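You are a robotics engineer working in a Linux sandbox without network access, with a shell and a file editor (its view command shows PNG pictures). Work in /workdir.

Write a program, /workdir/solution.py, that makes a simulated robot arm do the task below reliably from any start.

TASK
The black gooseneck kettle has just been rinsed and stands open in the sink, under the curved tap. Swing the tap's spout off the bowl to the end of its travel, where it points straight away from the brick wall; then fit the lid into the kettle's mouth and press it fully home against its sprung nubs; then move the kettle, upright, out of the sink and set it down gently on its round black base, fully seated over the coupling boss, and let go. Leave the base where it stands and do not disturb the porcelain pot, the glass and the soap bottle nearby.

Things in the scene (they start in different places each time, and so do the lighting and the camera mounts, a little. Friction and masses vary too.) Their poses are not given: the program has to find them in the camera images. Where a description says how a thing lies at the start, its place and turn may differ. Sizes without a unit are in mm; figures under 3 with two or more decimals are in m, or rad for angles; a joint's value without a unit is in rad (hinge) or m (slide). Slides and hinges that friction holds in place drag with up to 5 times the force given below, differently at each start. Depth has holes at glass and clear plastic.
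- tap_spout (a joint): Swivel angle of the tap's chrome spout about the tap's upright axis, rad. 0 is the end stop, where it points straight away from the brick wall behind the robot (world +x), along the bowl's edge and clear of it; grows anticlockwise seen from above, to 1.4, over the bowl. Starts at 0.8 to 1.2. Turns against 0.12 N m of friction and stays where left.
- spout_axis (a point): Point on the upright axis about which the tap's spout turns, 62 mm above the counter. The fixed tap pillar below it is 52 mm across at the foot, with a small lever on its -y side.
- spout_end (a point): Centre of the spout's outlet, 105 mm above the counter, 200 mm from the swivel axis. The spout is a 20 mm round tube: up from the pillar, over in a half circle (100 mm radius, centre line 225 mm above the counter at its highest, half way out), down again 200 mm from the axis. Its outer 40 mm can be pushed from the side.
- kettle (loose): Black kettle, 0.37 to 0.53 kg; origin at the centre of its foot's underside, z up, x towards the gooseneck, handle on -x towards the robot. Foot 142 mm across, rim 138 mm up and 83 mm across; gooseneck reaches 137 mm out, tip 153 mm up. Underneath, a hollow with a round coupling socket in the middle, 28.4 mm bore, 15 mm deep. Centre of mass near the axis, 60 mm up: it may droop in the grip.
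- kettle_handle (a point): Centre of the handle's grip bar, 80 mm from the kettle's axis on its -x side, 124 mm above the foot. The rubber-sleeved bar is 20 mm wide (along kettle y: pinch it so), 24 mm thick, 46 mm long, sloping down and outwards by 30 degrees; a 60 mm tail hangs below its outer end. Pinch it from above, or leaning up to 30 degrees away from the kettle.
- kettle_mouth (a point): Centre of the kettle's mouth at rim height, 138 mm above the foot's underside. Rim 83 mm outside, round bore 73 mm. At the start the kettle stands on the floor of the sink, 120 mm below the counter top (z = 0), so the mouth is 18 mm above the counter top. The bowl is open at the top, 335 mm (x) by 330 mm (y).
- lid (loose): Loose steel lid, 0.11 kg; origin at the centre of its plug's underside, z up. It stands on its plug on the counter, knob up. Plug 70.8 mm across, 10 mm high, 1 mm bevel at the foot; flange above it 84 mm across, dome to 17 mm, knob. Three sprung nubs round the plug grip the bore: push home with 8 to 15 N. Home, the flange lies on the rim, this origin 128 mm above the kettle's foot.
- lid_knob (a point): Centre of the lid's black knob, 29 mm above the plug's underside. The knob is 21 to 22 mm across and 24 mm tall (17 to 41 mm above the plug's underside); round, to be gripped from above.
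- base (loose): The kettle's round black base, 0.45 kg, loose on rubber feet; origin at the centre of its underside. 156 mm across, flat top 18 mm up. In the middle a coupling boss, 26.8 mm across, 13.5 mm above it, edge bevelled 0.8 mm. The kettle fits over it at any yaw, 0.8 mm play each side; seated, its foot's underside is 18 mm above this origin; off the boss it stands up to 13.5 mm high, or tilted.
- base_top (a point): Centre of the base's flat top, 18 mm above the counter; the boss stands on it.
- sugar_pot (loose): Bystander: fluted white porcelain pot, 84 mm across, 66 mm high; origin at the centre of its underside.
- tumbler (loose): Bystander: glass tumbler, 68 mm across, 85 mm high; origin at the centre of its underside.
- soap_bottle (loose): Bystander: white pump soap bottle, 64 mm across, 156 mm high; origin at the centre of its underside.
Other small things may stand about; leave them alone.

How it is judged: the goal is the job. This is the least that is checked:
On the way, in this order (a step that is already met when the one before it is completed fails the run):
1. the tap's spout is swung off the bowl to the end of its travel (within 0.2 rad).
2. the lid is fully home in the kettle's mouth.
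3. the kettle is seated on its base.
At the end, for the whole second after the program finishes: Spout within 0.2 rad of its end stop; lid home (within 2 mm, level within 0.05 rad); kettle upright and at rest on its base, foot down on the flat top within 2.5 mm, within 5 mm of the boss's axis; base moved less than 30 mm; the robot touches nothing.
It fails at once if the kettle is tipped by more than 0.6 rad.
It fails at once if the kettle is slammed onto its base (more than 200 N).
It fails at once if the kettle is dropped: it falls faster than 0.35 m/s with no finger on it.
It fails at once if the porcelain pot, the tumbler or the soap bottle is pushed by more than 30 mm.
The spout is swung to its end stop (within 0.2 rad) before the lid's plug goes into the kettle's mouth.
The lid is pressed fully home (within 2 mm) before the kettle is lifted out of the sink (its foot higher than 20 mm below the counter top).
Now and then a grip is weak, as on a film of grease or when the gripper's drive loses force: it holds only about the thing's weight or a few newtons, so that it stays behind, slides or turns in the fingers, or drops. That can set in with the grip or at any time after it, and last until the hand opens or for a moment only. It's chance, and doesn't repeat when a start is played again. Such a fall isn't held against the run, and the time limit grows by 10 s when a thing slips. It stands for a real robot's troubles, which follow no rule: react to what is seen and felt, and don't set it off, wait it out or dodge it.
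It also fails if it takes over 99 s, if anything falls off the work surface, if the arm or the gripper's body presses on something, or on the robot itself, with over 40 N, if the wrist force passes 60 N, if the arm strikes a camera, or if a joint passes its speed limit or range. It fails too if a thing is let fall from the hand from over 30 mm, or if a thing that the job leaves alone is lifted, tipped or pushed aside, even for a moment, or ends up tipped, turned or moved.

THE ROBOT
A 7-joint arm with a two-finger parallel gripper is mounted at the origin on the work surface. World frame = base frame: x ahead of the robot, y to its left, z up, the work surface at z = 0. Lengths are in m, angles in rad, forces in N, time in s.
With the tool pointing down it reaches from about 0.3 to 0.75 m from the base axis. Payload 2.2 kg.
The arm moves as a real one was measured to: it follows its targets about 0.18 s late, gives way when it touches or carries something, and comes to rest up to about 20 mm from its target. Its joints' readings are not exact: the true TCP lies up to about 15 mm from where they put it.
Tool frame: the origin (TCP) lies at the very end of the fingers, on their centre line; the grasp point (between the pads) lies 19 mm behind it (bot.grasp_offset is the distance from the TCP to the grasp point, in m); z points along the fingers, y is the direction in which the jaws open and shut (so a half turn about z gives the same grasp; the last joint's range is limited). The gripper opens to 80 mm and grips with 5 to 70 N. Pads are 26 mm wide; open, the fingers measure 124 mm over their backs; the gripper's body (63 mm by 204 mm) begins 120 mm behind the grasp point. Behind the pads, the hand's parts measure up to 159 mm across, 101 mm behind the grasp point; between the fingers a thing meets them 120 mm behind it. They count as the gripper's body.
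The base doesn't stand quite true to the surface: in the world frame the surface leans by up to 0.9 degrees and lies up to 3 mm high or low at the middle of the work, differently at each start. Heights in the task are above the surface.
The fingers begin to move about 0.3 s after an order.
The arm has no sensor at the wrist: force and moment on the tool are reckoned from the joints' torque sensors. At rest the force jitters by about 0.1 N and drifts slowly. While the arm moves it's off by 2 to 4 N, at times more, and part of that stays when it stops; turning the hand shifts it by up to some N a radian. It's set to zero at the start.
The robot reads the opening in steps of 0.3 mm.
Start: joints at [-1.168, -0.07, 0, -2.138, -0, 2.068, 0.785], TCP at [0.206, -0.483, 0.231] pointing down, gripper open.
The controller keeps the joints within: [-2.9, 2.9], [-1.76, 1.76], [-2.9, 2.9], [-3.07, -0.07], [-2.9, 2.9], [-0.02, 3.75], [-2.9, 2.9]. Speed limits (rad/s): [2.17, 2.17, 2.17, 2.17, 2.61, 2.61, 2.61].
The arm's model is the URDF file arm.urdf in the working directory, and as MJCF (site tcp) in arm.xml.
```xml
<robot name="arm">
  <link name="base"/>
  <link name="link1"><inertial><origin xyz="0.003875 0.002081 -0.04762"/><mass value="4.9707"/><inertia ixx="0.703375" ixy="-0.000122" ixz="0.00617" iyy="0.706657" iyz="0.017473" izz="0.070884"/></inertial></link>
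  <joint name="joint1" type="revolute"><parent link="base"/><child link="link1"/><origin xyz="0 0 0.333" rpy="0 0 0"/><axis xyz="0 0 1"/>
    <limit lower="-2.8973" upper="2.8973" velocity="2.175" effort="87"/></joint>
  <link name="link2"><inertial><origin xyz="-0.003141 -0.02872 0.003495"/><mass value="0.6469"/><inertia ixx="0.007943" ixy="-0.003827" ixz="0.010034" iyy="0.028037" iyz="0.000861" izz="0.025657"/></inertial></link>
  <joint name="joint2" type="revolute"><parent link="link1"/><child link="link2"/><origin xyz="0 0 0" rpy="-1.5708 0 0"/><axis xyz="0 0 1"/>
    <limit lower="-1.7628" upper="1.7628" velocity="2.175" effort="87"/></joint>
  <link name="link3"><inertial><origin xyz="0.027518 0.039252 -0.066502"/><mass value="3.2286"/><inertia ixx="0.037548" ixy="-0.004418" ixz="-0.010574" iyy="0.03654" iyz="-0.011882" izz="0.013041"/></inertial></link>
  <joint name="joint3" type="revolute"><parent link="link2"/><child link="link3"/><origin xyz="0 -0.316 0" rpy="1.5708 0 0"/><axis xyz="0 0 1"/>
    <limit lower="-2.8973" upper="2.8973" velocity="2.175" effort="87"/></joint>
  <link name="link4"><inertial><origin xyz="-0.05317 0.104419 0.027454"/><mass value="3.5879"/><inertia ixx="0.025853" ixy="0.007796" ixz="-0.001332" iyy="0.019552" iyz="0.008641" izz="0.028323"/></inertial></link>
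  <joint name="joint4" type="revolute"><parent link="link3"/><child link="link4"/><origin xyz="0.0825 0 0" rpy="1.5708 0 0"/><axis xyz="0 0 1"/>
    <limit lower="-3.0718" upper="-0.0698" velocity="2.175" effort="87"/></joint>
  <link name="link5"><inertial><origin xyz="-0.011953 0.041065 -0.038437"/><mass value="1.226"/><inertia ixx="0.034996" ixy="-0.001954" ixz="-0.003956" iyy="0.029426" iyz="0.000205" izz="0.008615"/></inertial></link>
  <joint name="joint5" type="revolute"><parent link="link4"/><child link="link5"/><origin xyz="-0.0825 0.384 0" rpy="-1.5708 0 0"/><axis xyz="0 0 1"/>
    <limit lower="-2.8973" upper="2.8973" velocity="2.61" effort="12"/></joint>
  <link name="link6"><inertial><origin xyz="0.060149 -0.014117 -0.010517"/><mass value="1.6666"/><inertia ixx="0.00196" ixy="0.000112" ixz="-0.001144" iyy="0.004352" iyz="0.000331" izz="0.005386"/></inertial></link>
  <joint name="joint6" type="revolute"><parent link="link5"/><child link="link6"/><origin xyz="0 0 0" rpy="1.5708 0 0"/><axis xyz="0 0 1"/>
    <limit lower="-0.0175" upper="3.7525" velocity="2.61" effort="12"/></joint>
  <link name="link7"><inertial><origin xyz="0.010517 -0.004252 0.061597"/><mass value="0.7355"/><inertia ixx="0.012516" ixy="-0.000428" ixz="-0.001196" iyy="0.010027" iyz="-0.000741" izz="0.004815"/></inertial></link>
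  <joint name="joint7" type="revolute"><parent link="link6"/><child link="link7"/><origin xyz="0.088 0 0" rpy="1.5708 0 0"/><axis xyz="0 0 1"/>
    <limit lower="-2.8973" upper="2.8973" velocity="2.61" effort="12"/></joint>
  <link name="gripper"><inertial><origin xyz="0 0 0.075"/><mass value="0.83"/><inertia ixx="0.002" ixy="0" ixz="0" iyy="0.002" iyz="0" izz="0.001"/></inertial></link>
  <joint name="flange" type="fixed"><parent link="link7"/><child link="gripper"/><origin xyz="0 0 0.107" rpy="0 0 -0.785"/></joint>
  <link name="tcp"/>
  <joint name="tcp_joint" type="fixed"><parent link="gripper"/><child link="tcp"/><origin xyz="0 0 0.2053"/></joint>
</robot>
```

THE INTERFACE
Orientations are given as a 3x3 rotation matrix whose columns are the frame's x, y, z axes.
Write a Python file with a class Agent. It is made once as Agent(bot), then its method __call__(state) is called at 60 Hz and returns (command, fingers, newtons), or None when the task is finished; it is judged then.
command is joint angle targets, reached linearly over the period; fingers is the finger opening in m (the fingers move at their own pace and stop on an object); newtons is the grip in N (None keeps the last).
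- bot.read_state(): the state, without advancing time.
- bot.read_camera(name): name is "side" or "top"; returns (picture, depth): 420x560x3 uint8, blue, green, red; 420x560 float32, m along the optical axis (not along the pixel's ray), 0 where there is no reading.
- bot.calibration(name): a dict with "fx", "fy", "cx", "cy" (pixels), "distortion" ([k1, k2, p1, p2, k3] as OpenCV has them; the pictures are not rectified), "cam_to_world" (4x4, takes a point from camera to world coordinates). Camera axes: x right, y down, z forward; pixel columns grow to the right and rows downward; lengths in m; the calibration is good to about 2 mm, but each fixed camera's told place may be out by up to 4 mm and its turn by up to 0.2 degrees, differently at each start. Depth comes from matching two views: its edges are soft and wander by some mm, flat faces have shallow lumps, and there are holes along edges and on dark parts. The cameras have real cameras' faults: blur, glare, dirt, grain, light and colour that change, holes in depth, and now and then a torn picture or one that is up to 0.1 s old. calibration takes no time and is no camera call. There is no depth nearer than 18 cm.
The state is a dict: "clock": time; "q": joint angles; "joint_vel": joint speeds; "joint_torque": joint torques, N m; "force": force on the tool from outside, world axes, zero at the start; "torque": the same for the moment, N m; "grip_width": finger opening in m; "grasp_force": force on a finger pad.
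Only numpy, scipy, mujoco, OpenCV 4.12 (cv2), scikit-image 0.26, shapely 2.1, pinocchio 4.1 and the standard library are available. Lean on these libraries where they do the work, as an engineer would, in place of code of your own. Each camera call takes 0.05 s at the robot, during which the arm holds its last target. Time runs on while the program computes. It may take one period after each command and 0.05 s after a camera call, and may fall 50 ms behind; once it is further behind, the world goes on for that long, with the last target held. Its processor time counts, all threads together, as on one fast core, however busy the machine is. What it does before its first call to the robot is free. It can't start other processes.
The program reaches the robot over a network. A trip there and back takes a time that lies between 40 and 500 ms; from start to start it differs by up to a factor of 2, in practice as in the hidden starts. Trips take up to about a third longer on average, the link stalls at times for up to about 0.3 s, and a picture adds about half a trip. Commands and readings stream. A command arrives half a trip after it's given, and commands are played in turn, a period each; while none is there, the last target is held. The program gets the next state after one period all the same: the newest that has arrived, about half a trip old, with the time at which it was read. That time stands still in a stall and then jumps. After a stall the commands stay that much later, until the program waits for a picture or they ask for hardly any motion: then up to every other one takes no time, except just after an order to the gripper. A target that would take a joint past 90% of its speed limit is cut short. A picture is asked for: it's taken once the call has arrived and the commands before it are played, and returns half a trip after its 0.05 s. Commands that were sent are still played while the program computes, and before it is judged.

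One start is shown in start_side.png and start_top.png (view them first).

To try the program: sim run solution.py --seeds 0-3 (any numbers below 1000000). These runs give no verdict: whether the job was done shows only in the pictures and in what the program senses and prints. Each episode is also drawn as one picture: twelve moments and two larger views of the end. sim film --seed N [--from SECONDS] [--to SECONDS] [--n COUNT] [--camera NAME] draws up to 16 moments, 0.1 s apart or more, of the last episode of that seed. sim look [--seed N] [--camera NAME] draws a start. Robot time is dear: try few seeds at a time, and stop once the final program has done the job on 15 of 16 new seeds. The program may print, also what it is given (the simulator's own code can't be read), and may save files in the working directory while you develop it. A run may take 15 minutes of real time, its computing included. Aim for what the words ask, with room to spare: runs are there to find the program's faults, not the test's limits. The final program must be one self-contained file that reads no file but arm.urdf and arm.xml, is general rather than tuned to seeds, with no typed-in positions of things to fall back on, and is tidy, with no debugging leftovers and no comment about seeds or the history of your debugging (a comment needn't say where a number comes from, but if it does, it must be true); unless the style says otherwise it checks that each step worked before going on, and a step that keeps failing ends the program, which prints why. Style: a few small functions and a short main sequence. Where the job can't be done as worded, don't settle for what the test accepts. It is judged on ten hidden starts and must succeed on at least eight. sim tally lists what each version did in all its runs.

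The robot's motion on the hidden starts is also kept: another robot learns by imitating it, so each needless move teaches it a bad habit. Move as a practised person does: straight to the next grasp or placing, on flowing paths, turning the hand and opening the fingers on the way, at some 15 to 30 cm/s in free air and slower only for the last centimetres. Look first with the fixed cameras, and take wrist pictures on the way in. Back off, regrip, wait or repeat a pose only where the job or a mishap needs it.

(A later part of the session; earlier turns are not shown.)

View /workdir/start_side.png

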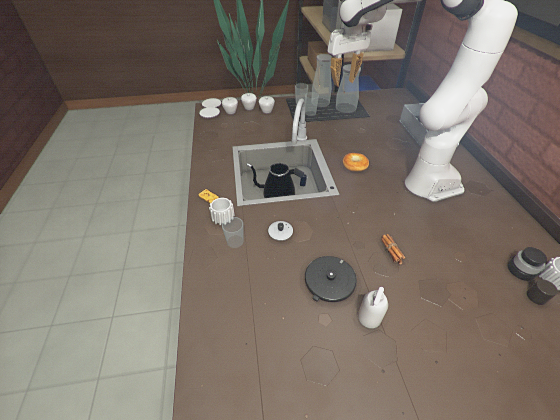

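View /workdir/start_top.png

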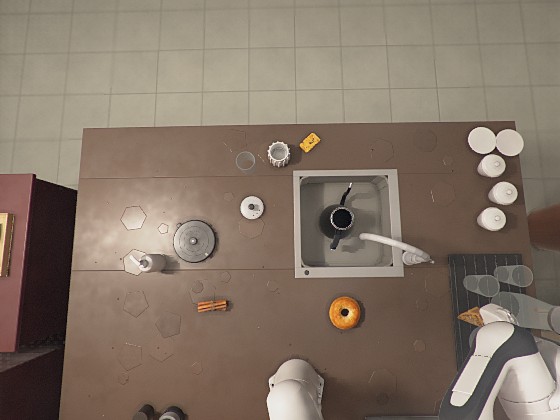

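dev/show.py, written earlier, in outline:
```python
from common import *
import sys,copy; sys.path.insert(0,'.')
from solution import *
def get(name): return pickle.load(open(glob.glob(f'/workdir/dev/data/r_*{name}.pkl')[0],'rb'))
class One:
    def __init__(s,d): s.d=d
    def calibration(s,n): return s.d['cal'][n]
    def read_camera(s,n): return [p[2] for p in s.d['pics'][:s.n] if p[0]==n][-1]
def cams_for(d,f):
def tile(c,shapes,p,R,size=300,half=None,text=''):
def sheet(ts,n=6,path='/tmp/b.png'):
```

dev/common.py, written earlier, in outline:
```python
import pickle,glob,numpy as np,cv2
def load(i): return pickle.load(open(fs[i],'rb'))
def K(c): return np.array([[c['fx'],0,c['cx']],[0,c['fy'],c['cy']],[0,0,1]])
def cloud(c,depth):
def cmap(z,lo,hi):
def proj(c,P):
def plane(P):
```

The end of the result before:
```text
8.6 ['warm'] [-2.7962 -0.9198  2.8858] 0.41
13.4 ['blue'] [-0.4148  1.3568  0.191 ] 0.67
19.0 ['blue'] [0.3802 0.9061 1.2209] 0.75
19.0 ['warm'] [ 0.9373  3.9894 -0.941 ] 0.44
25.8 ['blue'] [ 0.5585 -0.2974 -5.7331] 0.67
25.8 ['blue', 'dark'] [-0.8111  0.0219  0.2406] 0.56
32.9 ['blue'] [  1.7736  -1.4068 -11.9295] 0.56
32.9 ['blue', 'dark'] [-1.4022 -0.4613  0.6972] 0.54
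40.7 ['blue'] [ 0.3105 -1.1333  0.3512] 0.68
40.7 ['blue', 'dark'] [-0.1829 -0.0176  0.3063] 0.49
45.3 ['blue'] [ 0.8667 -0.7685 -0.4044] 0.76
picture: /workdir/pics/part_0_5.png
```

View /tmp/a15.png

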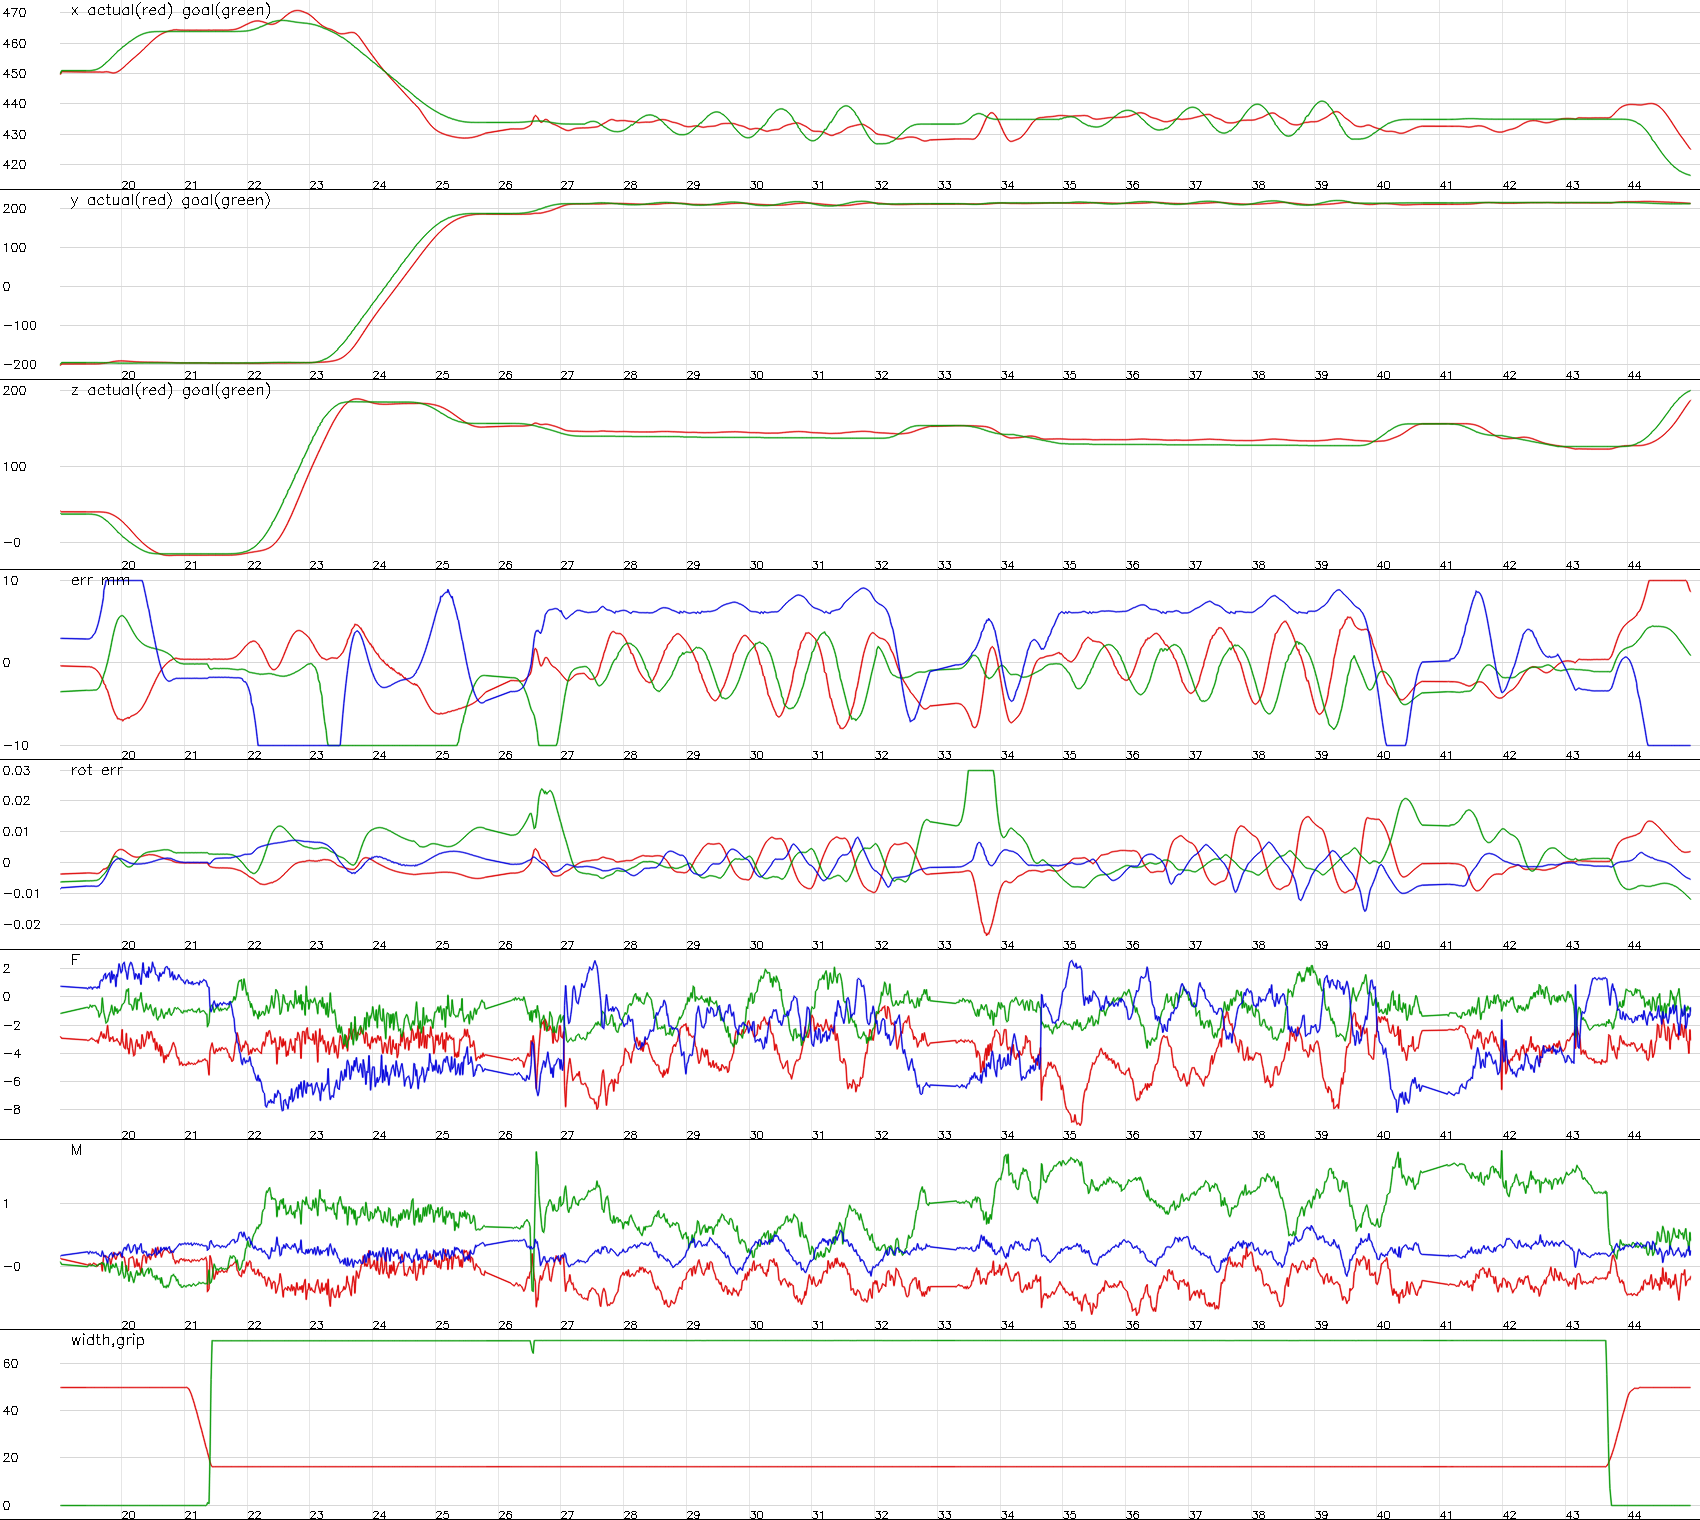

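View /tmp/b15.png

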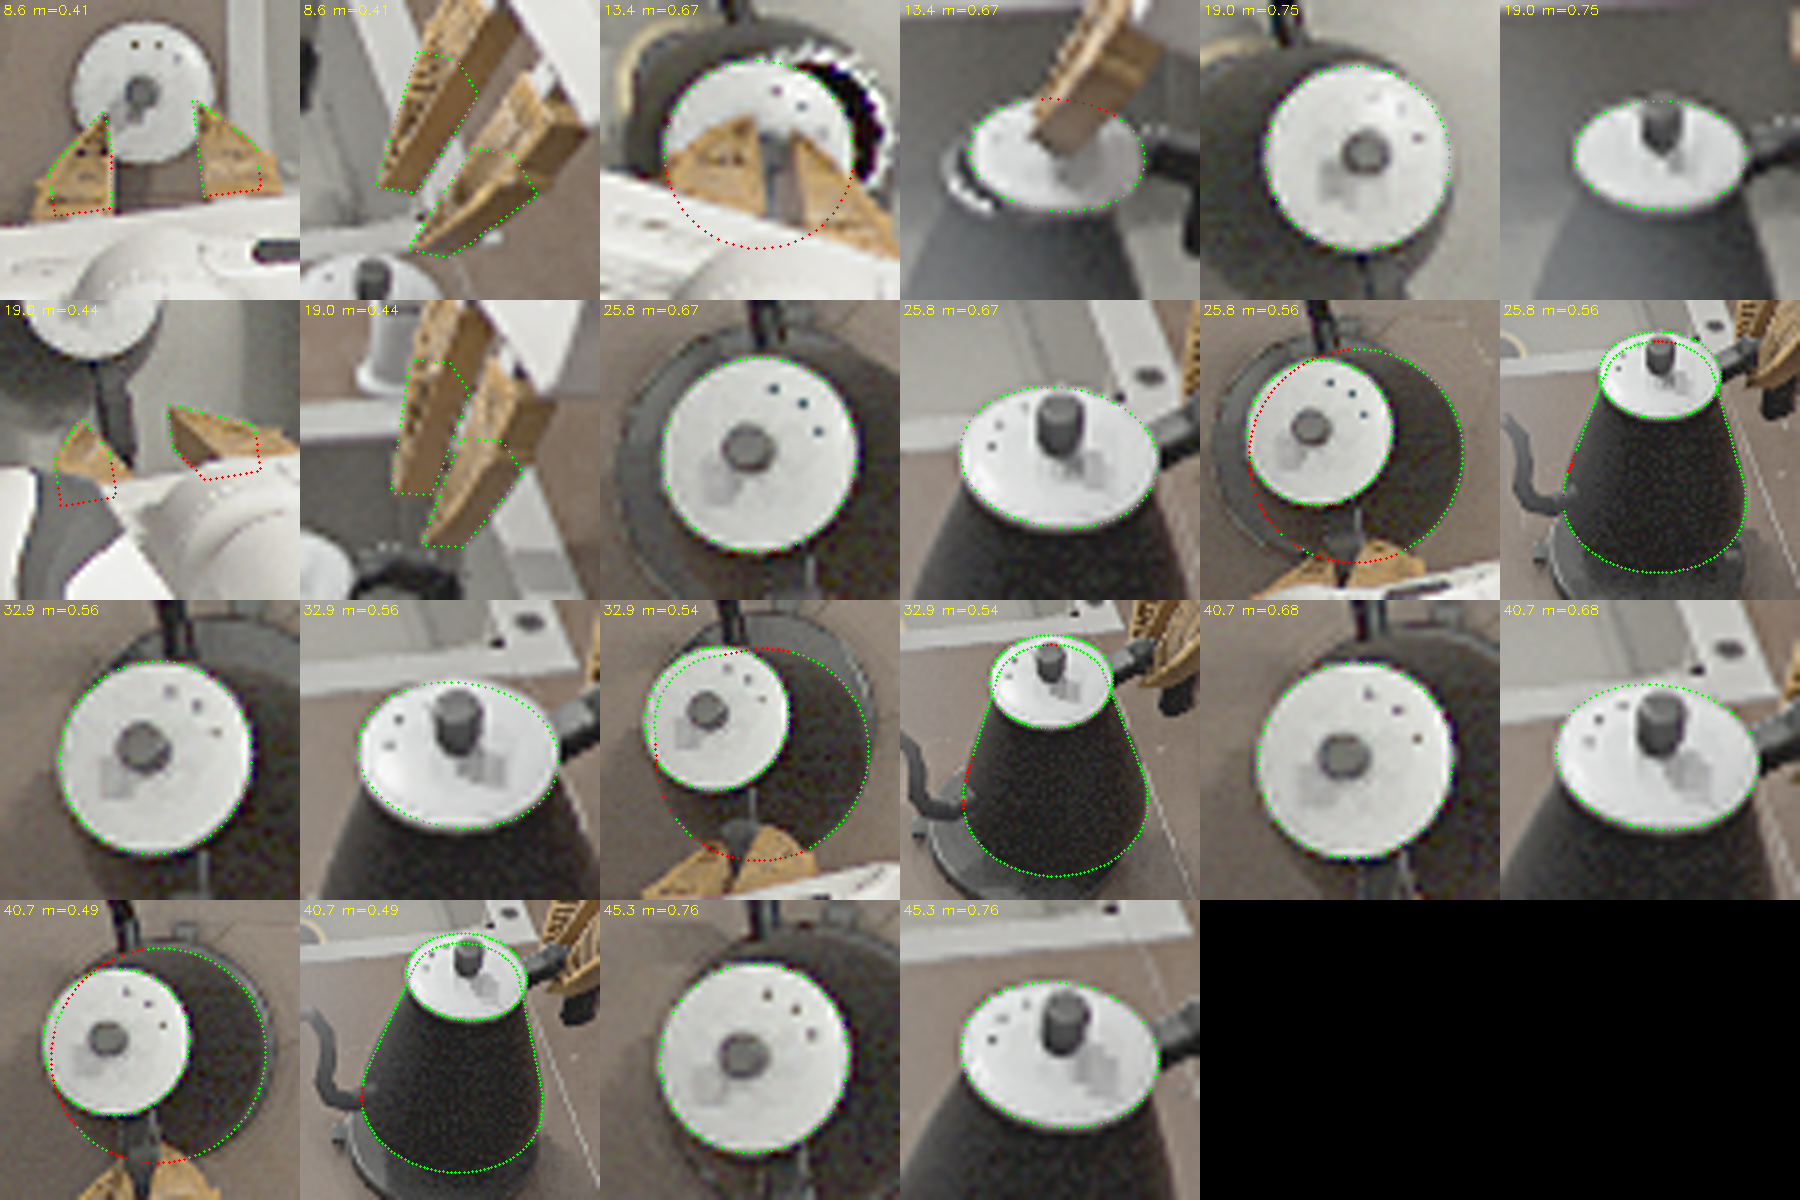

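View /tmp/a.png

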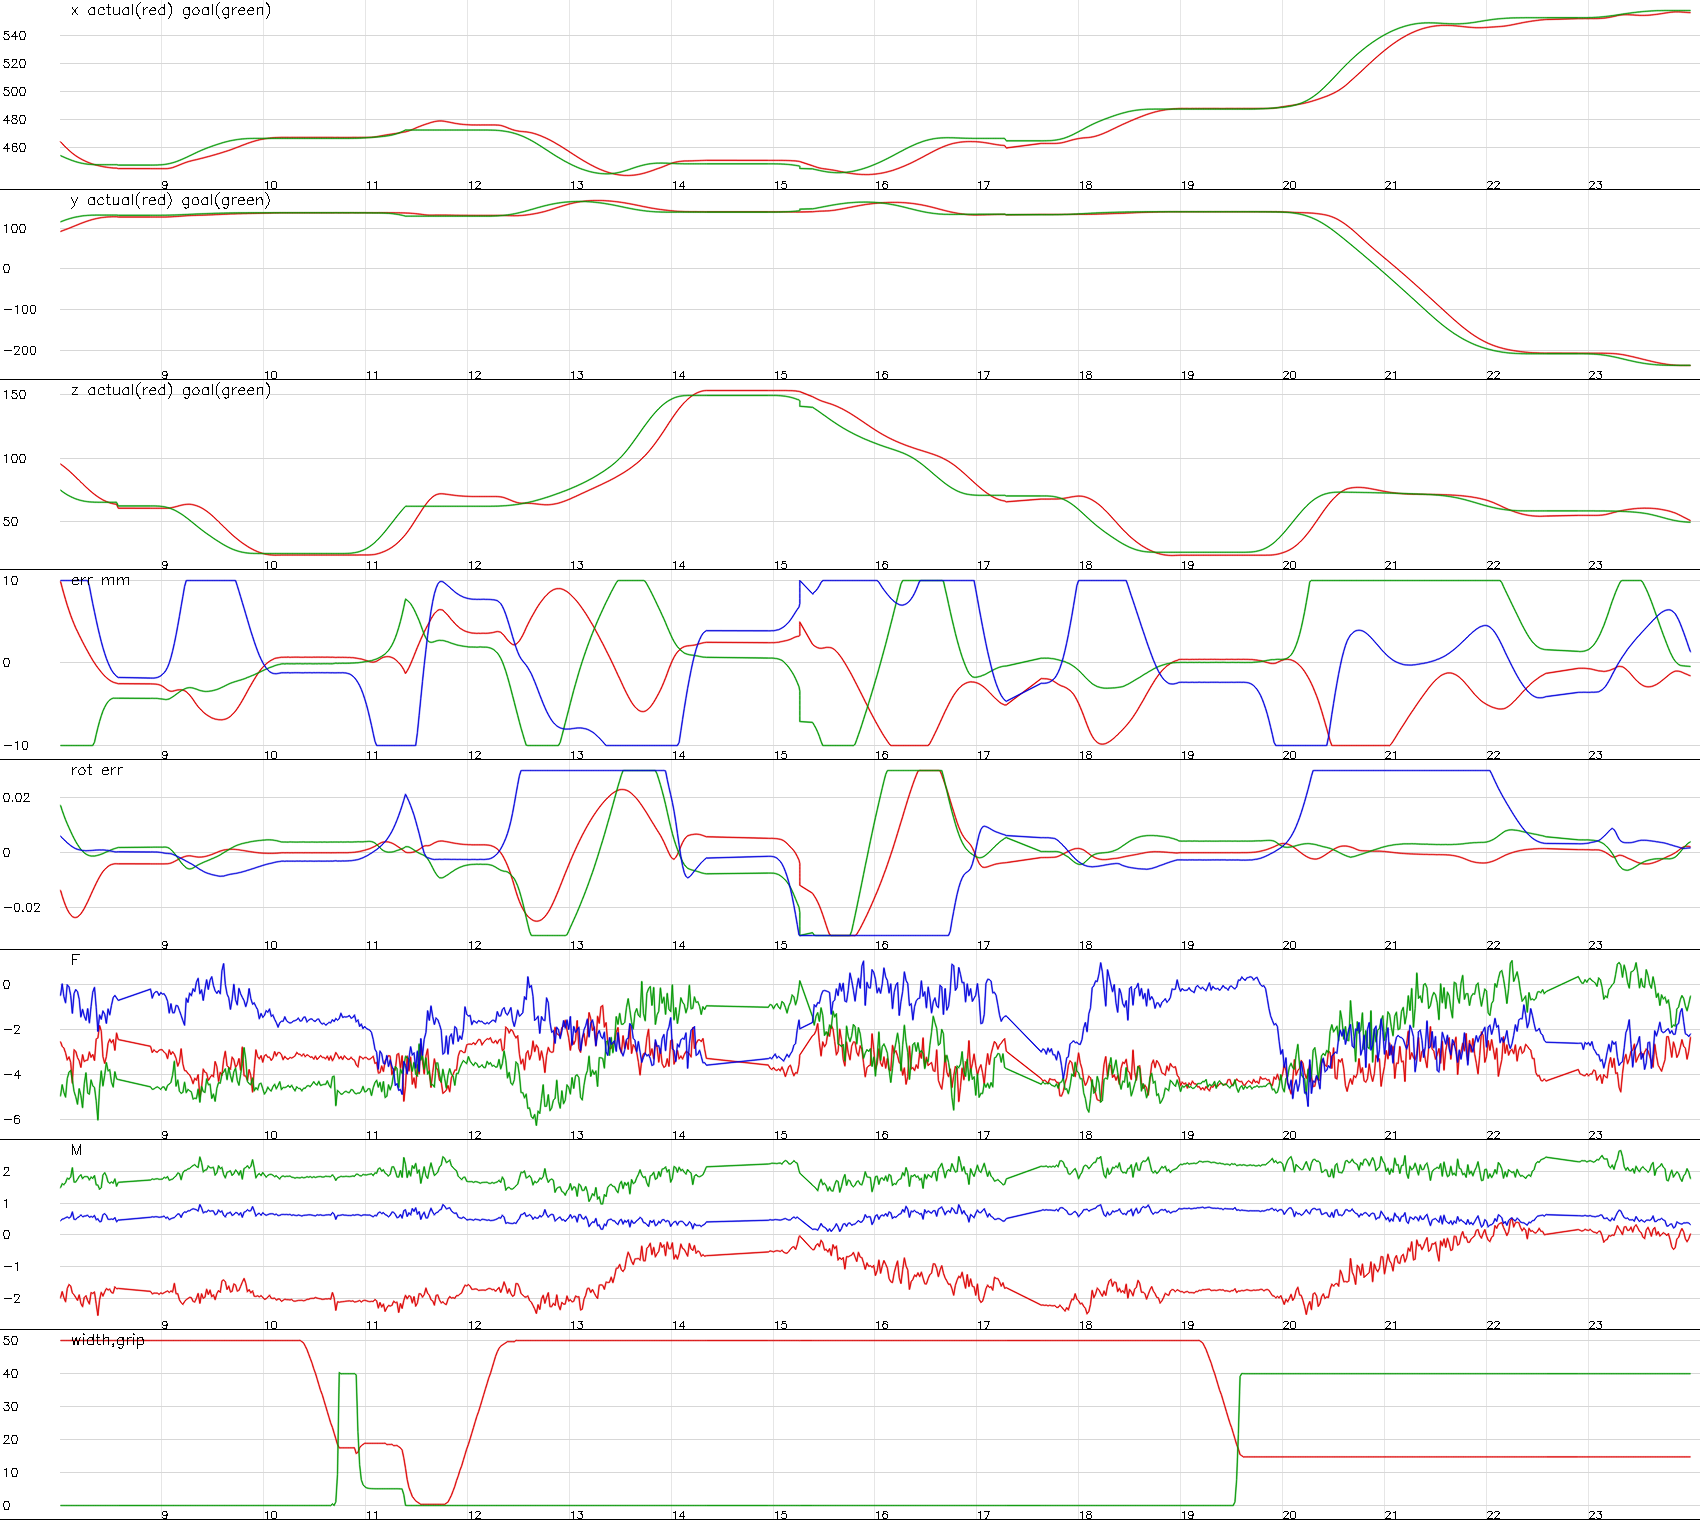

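```bash
cd /workdir; cat > dev/v16.py <<'E'
from show import *
S=[];A=Arm(None)
for f in sorted(glob.glob('dev/data/r_*'))[2:]:
    d=pickle.load(open(f,'rb')); L=d['log']; t=np.array([l[0]['clock'] for l in L]); g=np.array([l[0]['grasp_force'] for l in L]); w=np.array([l[0]['grip_width'] for l in L]); c=np.array([l[2][1:] for l in L])
    on=np.where((c[1:,0]==0)&(c[:-1,0]>0))[0]; txt=[]
    for i in on:
        j=i+1+np.argmax(np.r_[c[i+1:,0]>0,True]); m=np.arange(i,j); k=m[np.argmax(g[m]>.95*c[i+1,1])]+6
        if k<j: txt.append(f'[{t[i]:.0f}s F {g[k:j].min():.1f}-{g[k:j].max():.1f} w {1e3*w[k:j].min():.1f}-{1e3*w[k:j].max():.1f}]')
    print(f[-9:-4],*txt)
    i=[i for i in on if c[i+1,1]==70][0]; rows=[]
    for l in L[i-10:i+420]:
        s=l[0]; p,R,J=A.kinematics(s['q']); A.data.qvel[:]=s['joint_vel']; mujoco.mj_forward(A.model,A.data); ex=A.data.qfrc_bias-s['joint_torque']
        W=np.linalg.lstsq(J.T,ex,rcond=None)[0]
        rows.append([s['force'][2],-s['torque']@R[:,1],ex[5],ex[3],ex[1]])
    r=ndimage.uniform_filter1d(np.array(rows),9,axis=0); S.append(r-r[15:30].mean(0))
tt=np.arange(430)/60
class Many(list): pass
import common
out=[]
for k,n in enumerate(['Fz','My','j6','j4','j2']):
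    out+=[(n,tt,[s[:,k] for s in S[:7]]),(n,tt,[s[:,k] for s in S[9:16]])]
plot(out,'/tmp/a.png',h=170)
E
python dev/v16.py
```

View /tmp/a.png

```text
12948 [9s F 40.0-40.1 w 17.1-17.1] [20s F 69.5-69.5 w 17.5-17.5]
12945 [10s F 40.0-40.1 w 17.5-17.5] [20s F 68.9-69.1 w 17.5-17.5]
12947 [10s F 40.0-40.1 w 17.5-17.5] [21s F 69.8-69.8 w 17.5-17.5]
12944 [10s F 40.0-40.0 w 17.5-17.5] [21s F 69.9-69.9 w 17.5-17.5]
18919 [10s F 40.0-40.2 w 17.5-17.5] [24s F 69.8-69.8 w 17.5-17.5]
18922 [10s F 40.3-40.7 w 17.5-17.8] [21s F 69.3-69.3 w 17.5-17.5]
18921 [11s F 7.2-40.7 w 14.7-18.5] [22s F 69.9-69.9 w 16.5-16.5]
18920 [10s F 0.0-40.0 w 11.3-18.9] [19s F 40.0-40.4 w 14.7-15.1] [30s F 69.8-70.0 w 16.5-16.5]
22964 [10s F 40.0-40.0 w 17.5-17.5] [20s F 69.7-69.7 w 17.5-17.5]
22961 [10s F 40.0-40.1 w 17.5-17.5] [22s F 69.7-69.8 w 17.5-17.5]
22969 [11s F 40.0-40.1 w 17.5-17.5] [22s F 24.5-70.7 w 16.5-18.2]
26493 [11s F 40.0-40.1 w 17.5-17.5] [22s F 69.9-69.9 w 17.5-17.5]
26733 [11s F 40.0-40.1 w 17.5-17.5] [22s F 69.3-69.4 w 17.5-17.5]
24312 [11s F 3.2-40.0 w 13.0-18.5] [20s F 40.0-40.2 w 14.7-15.1] [32s F 69.8-69.9 w 16.5-16.5] [65s F 69.9-70.0 w 16.5-16.5]
30149 [11s F 40.0-40.1 w 17.5-17.5] [23s F 69.9-69.9 w 17.5-17.5]
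28420 [10s F 15.0-40.8 w 15.8-17.8] [21s F 64.6-70.0 w 16.5-16.5]
```

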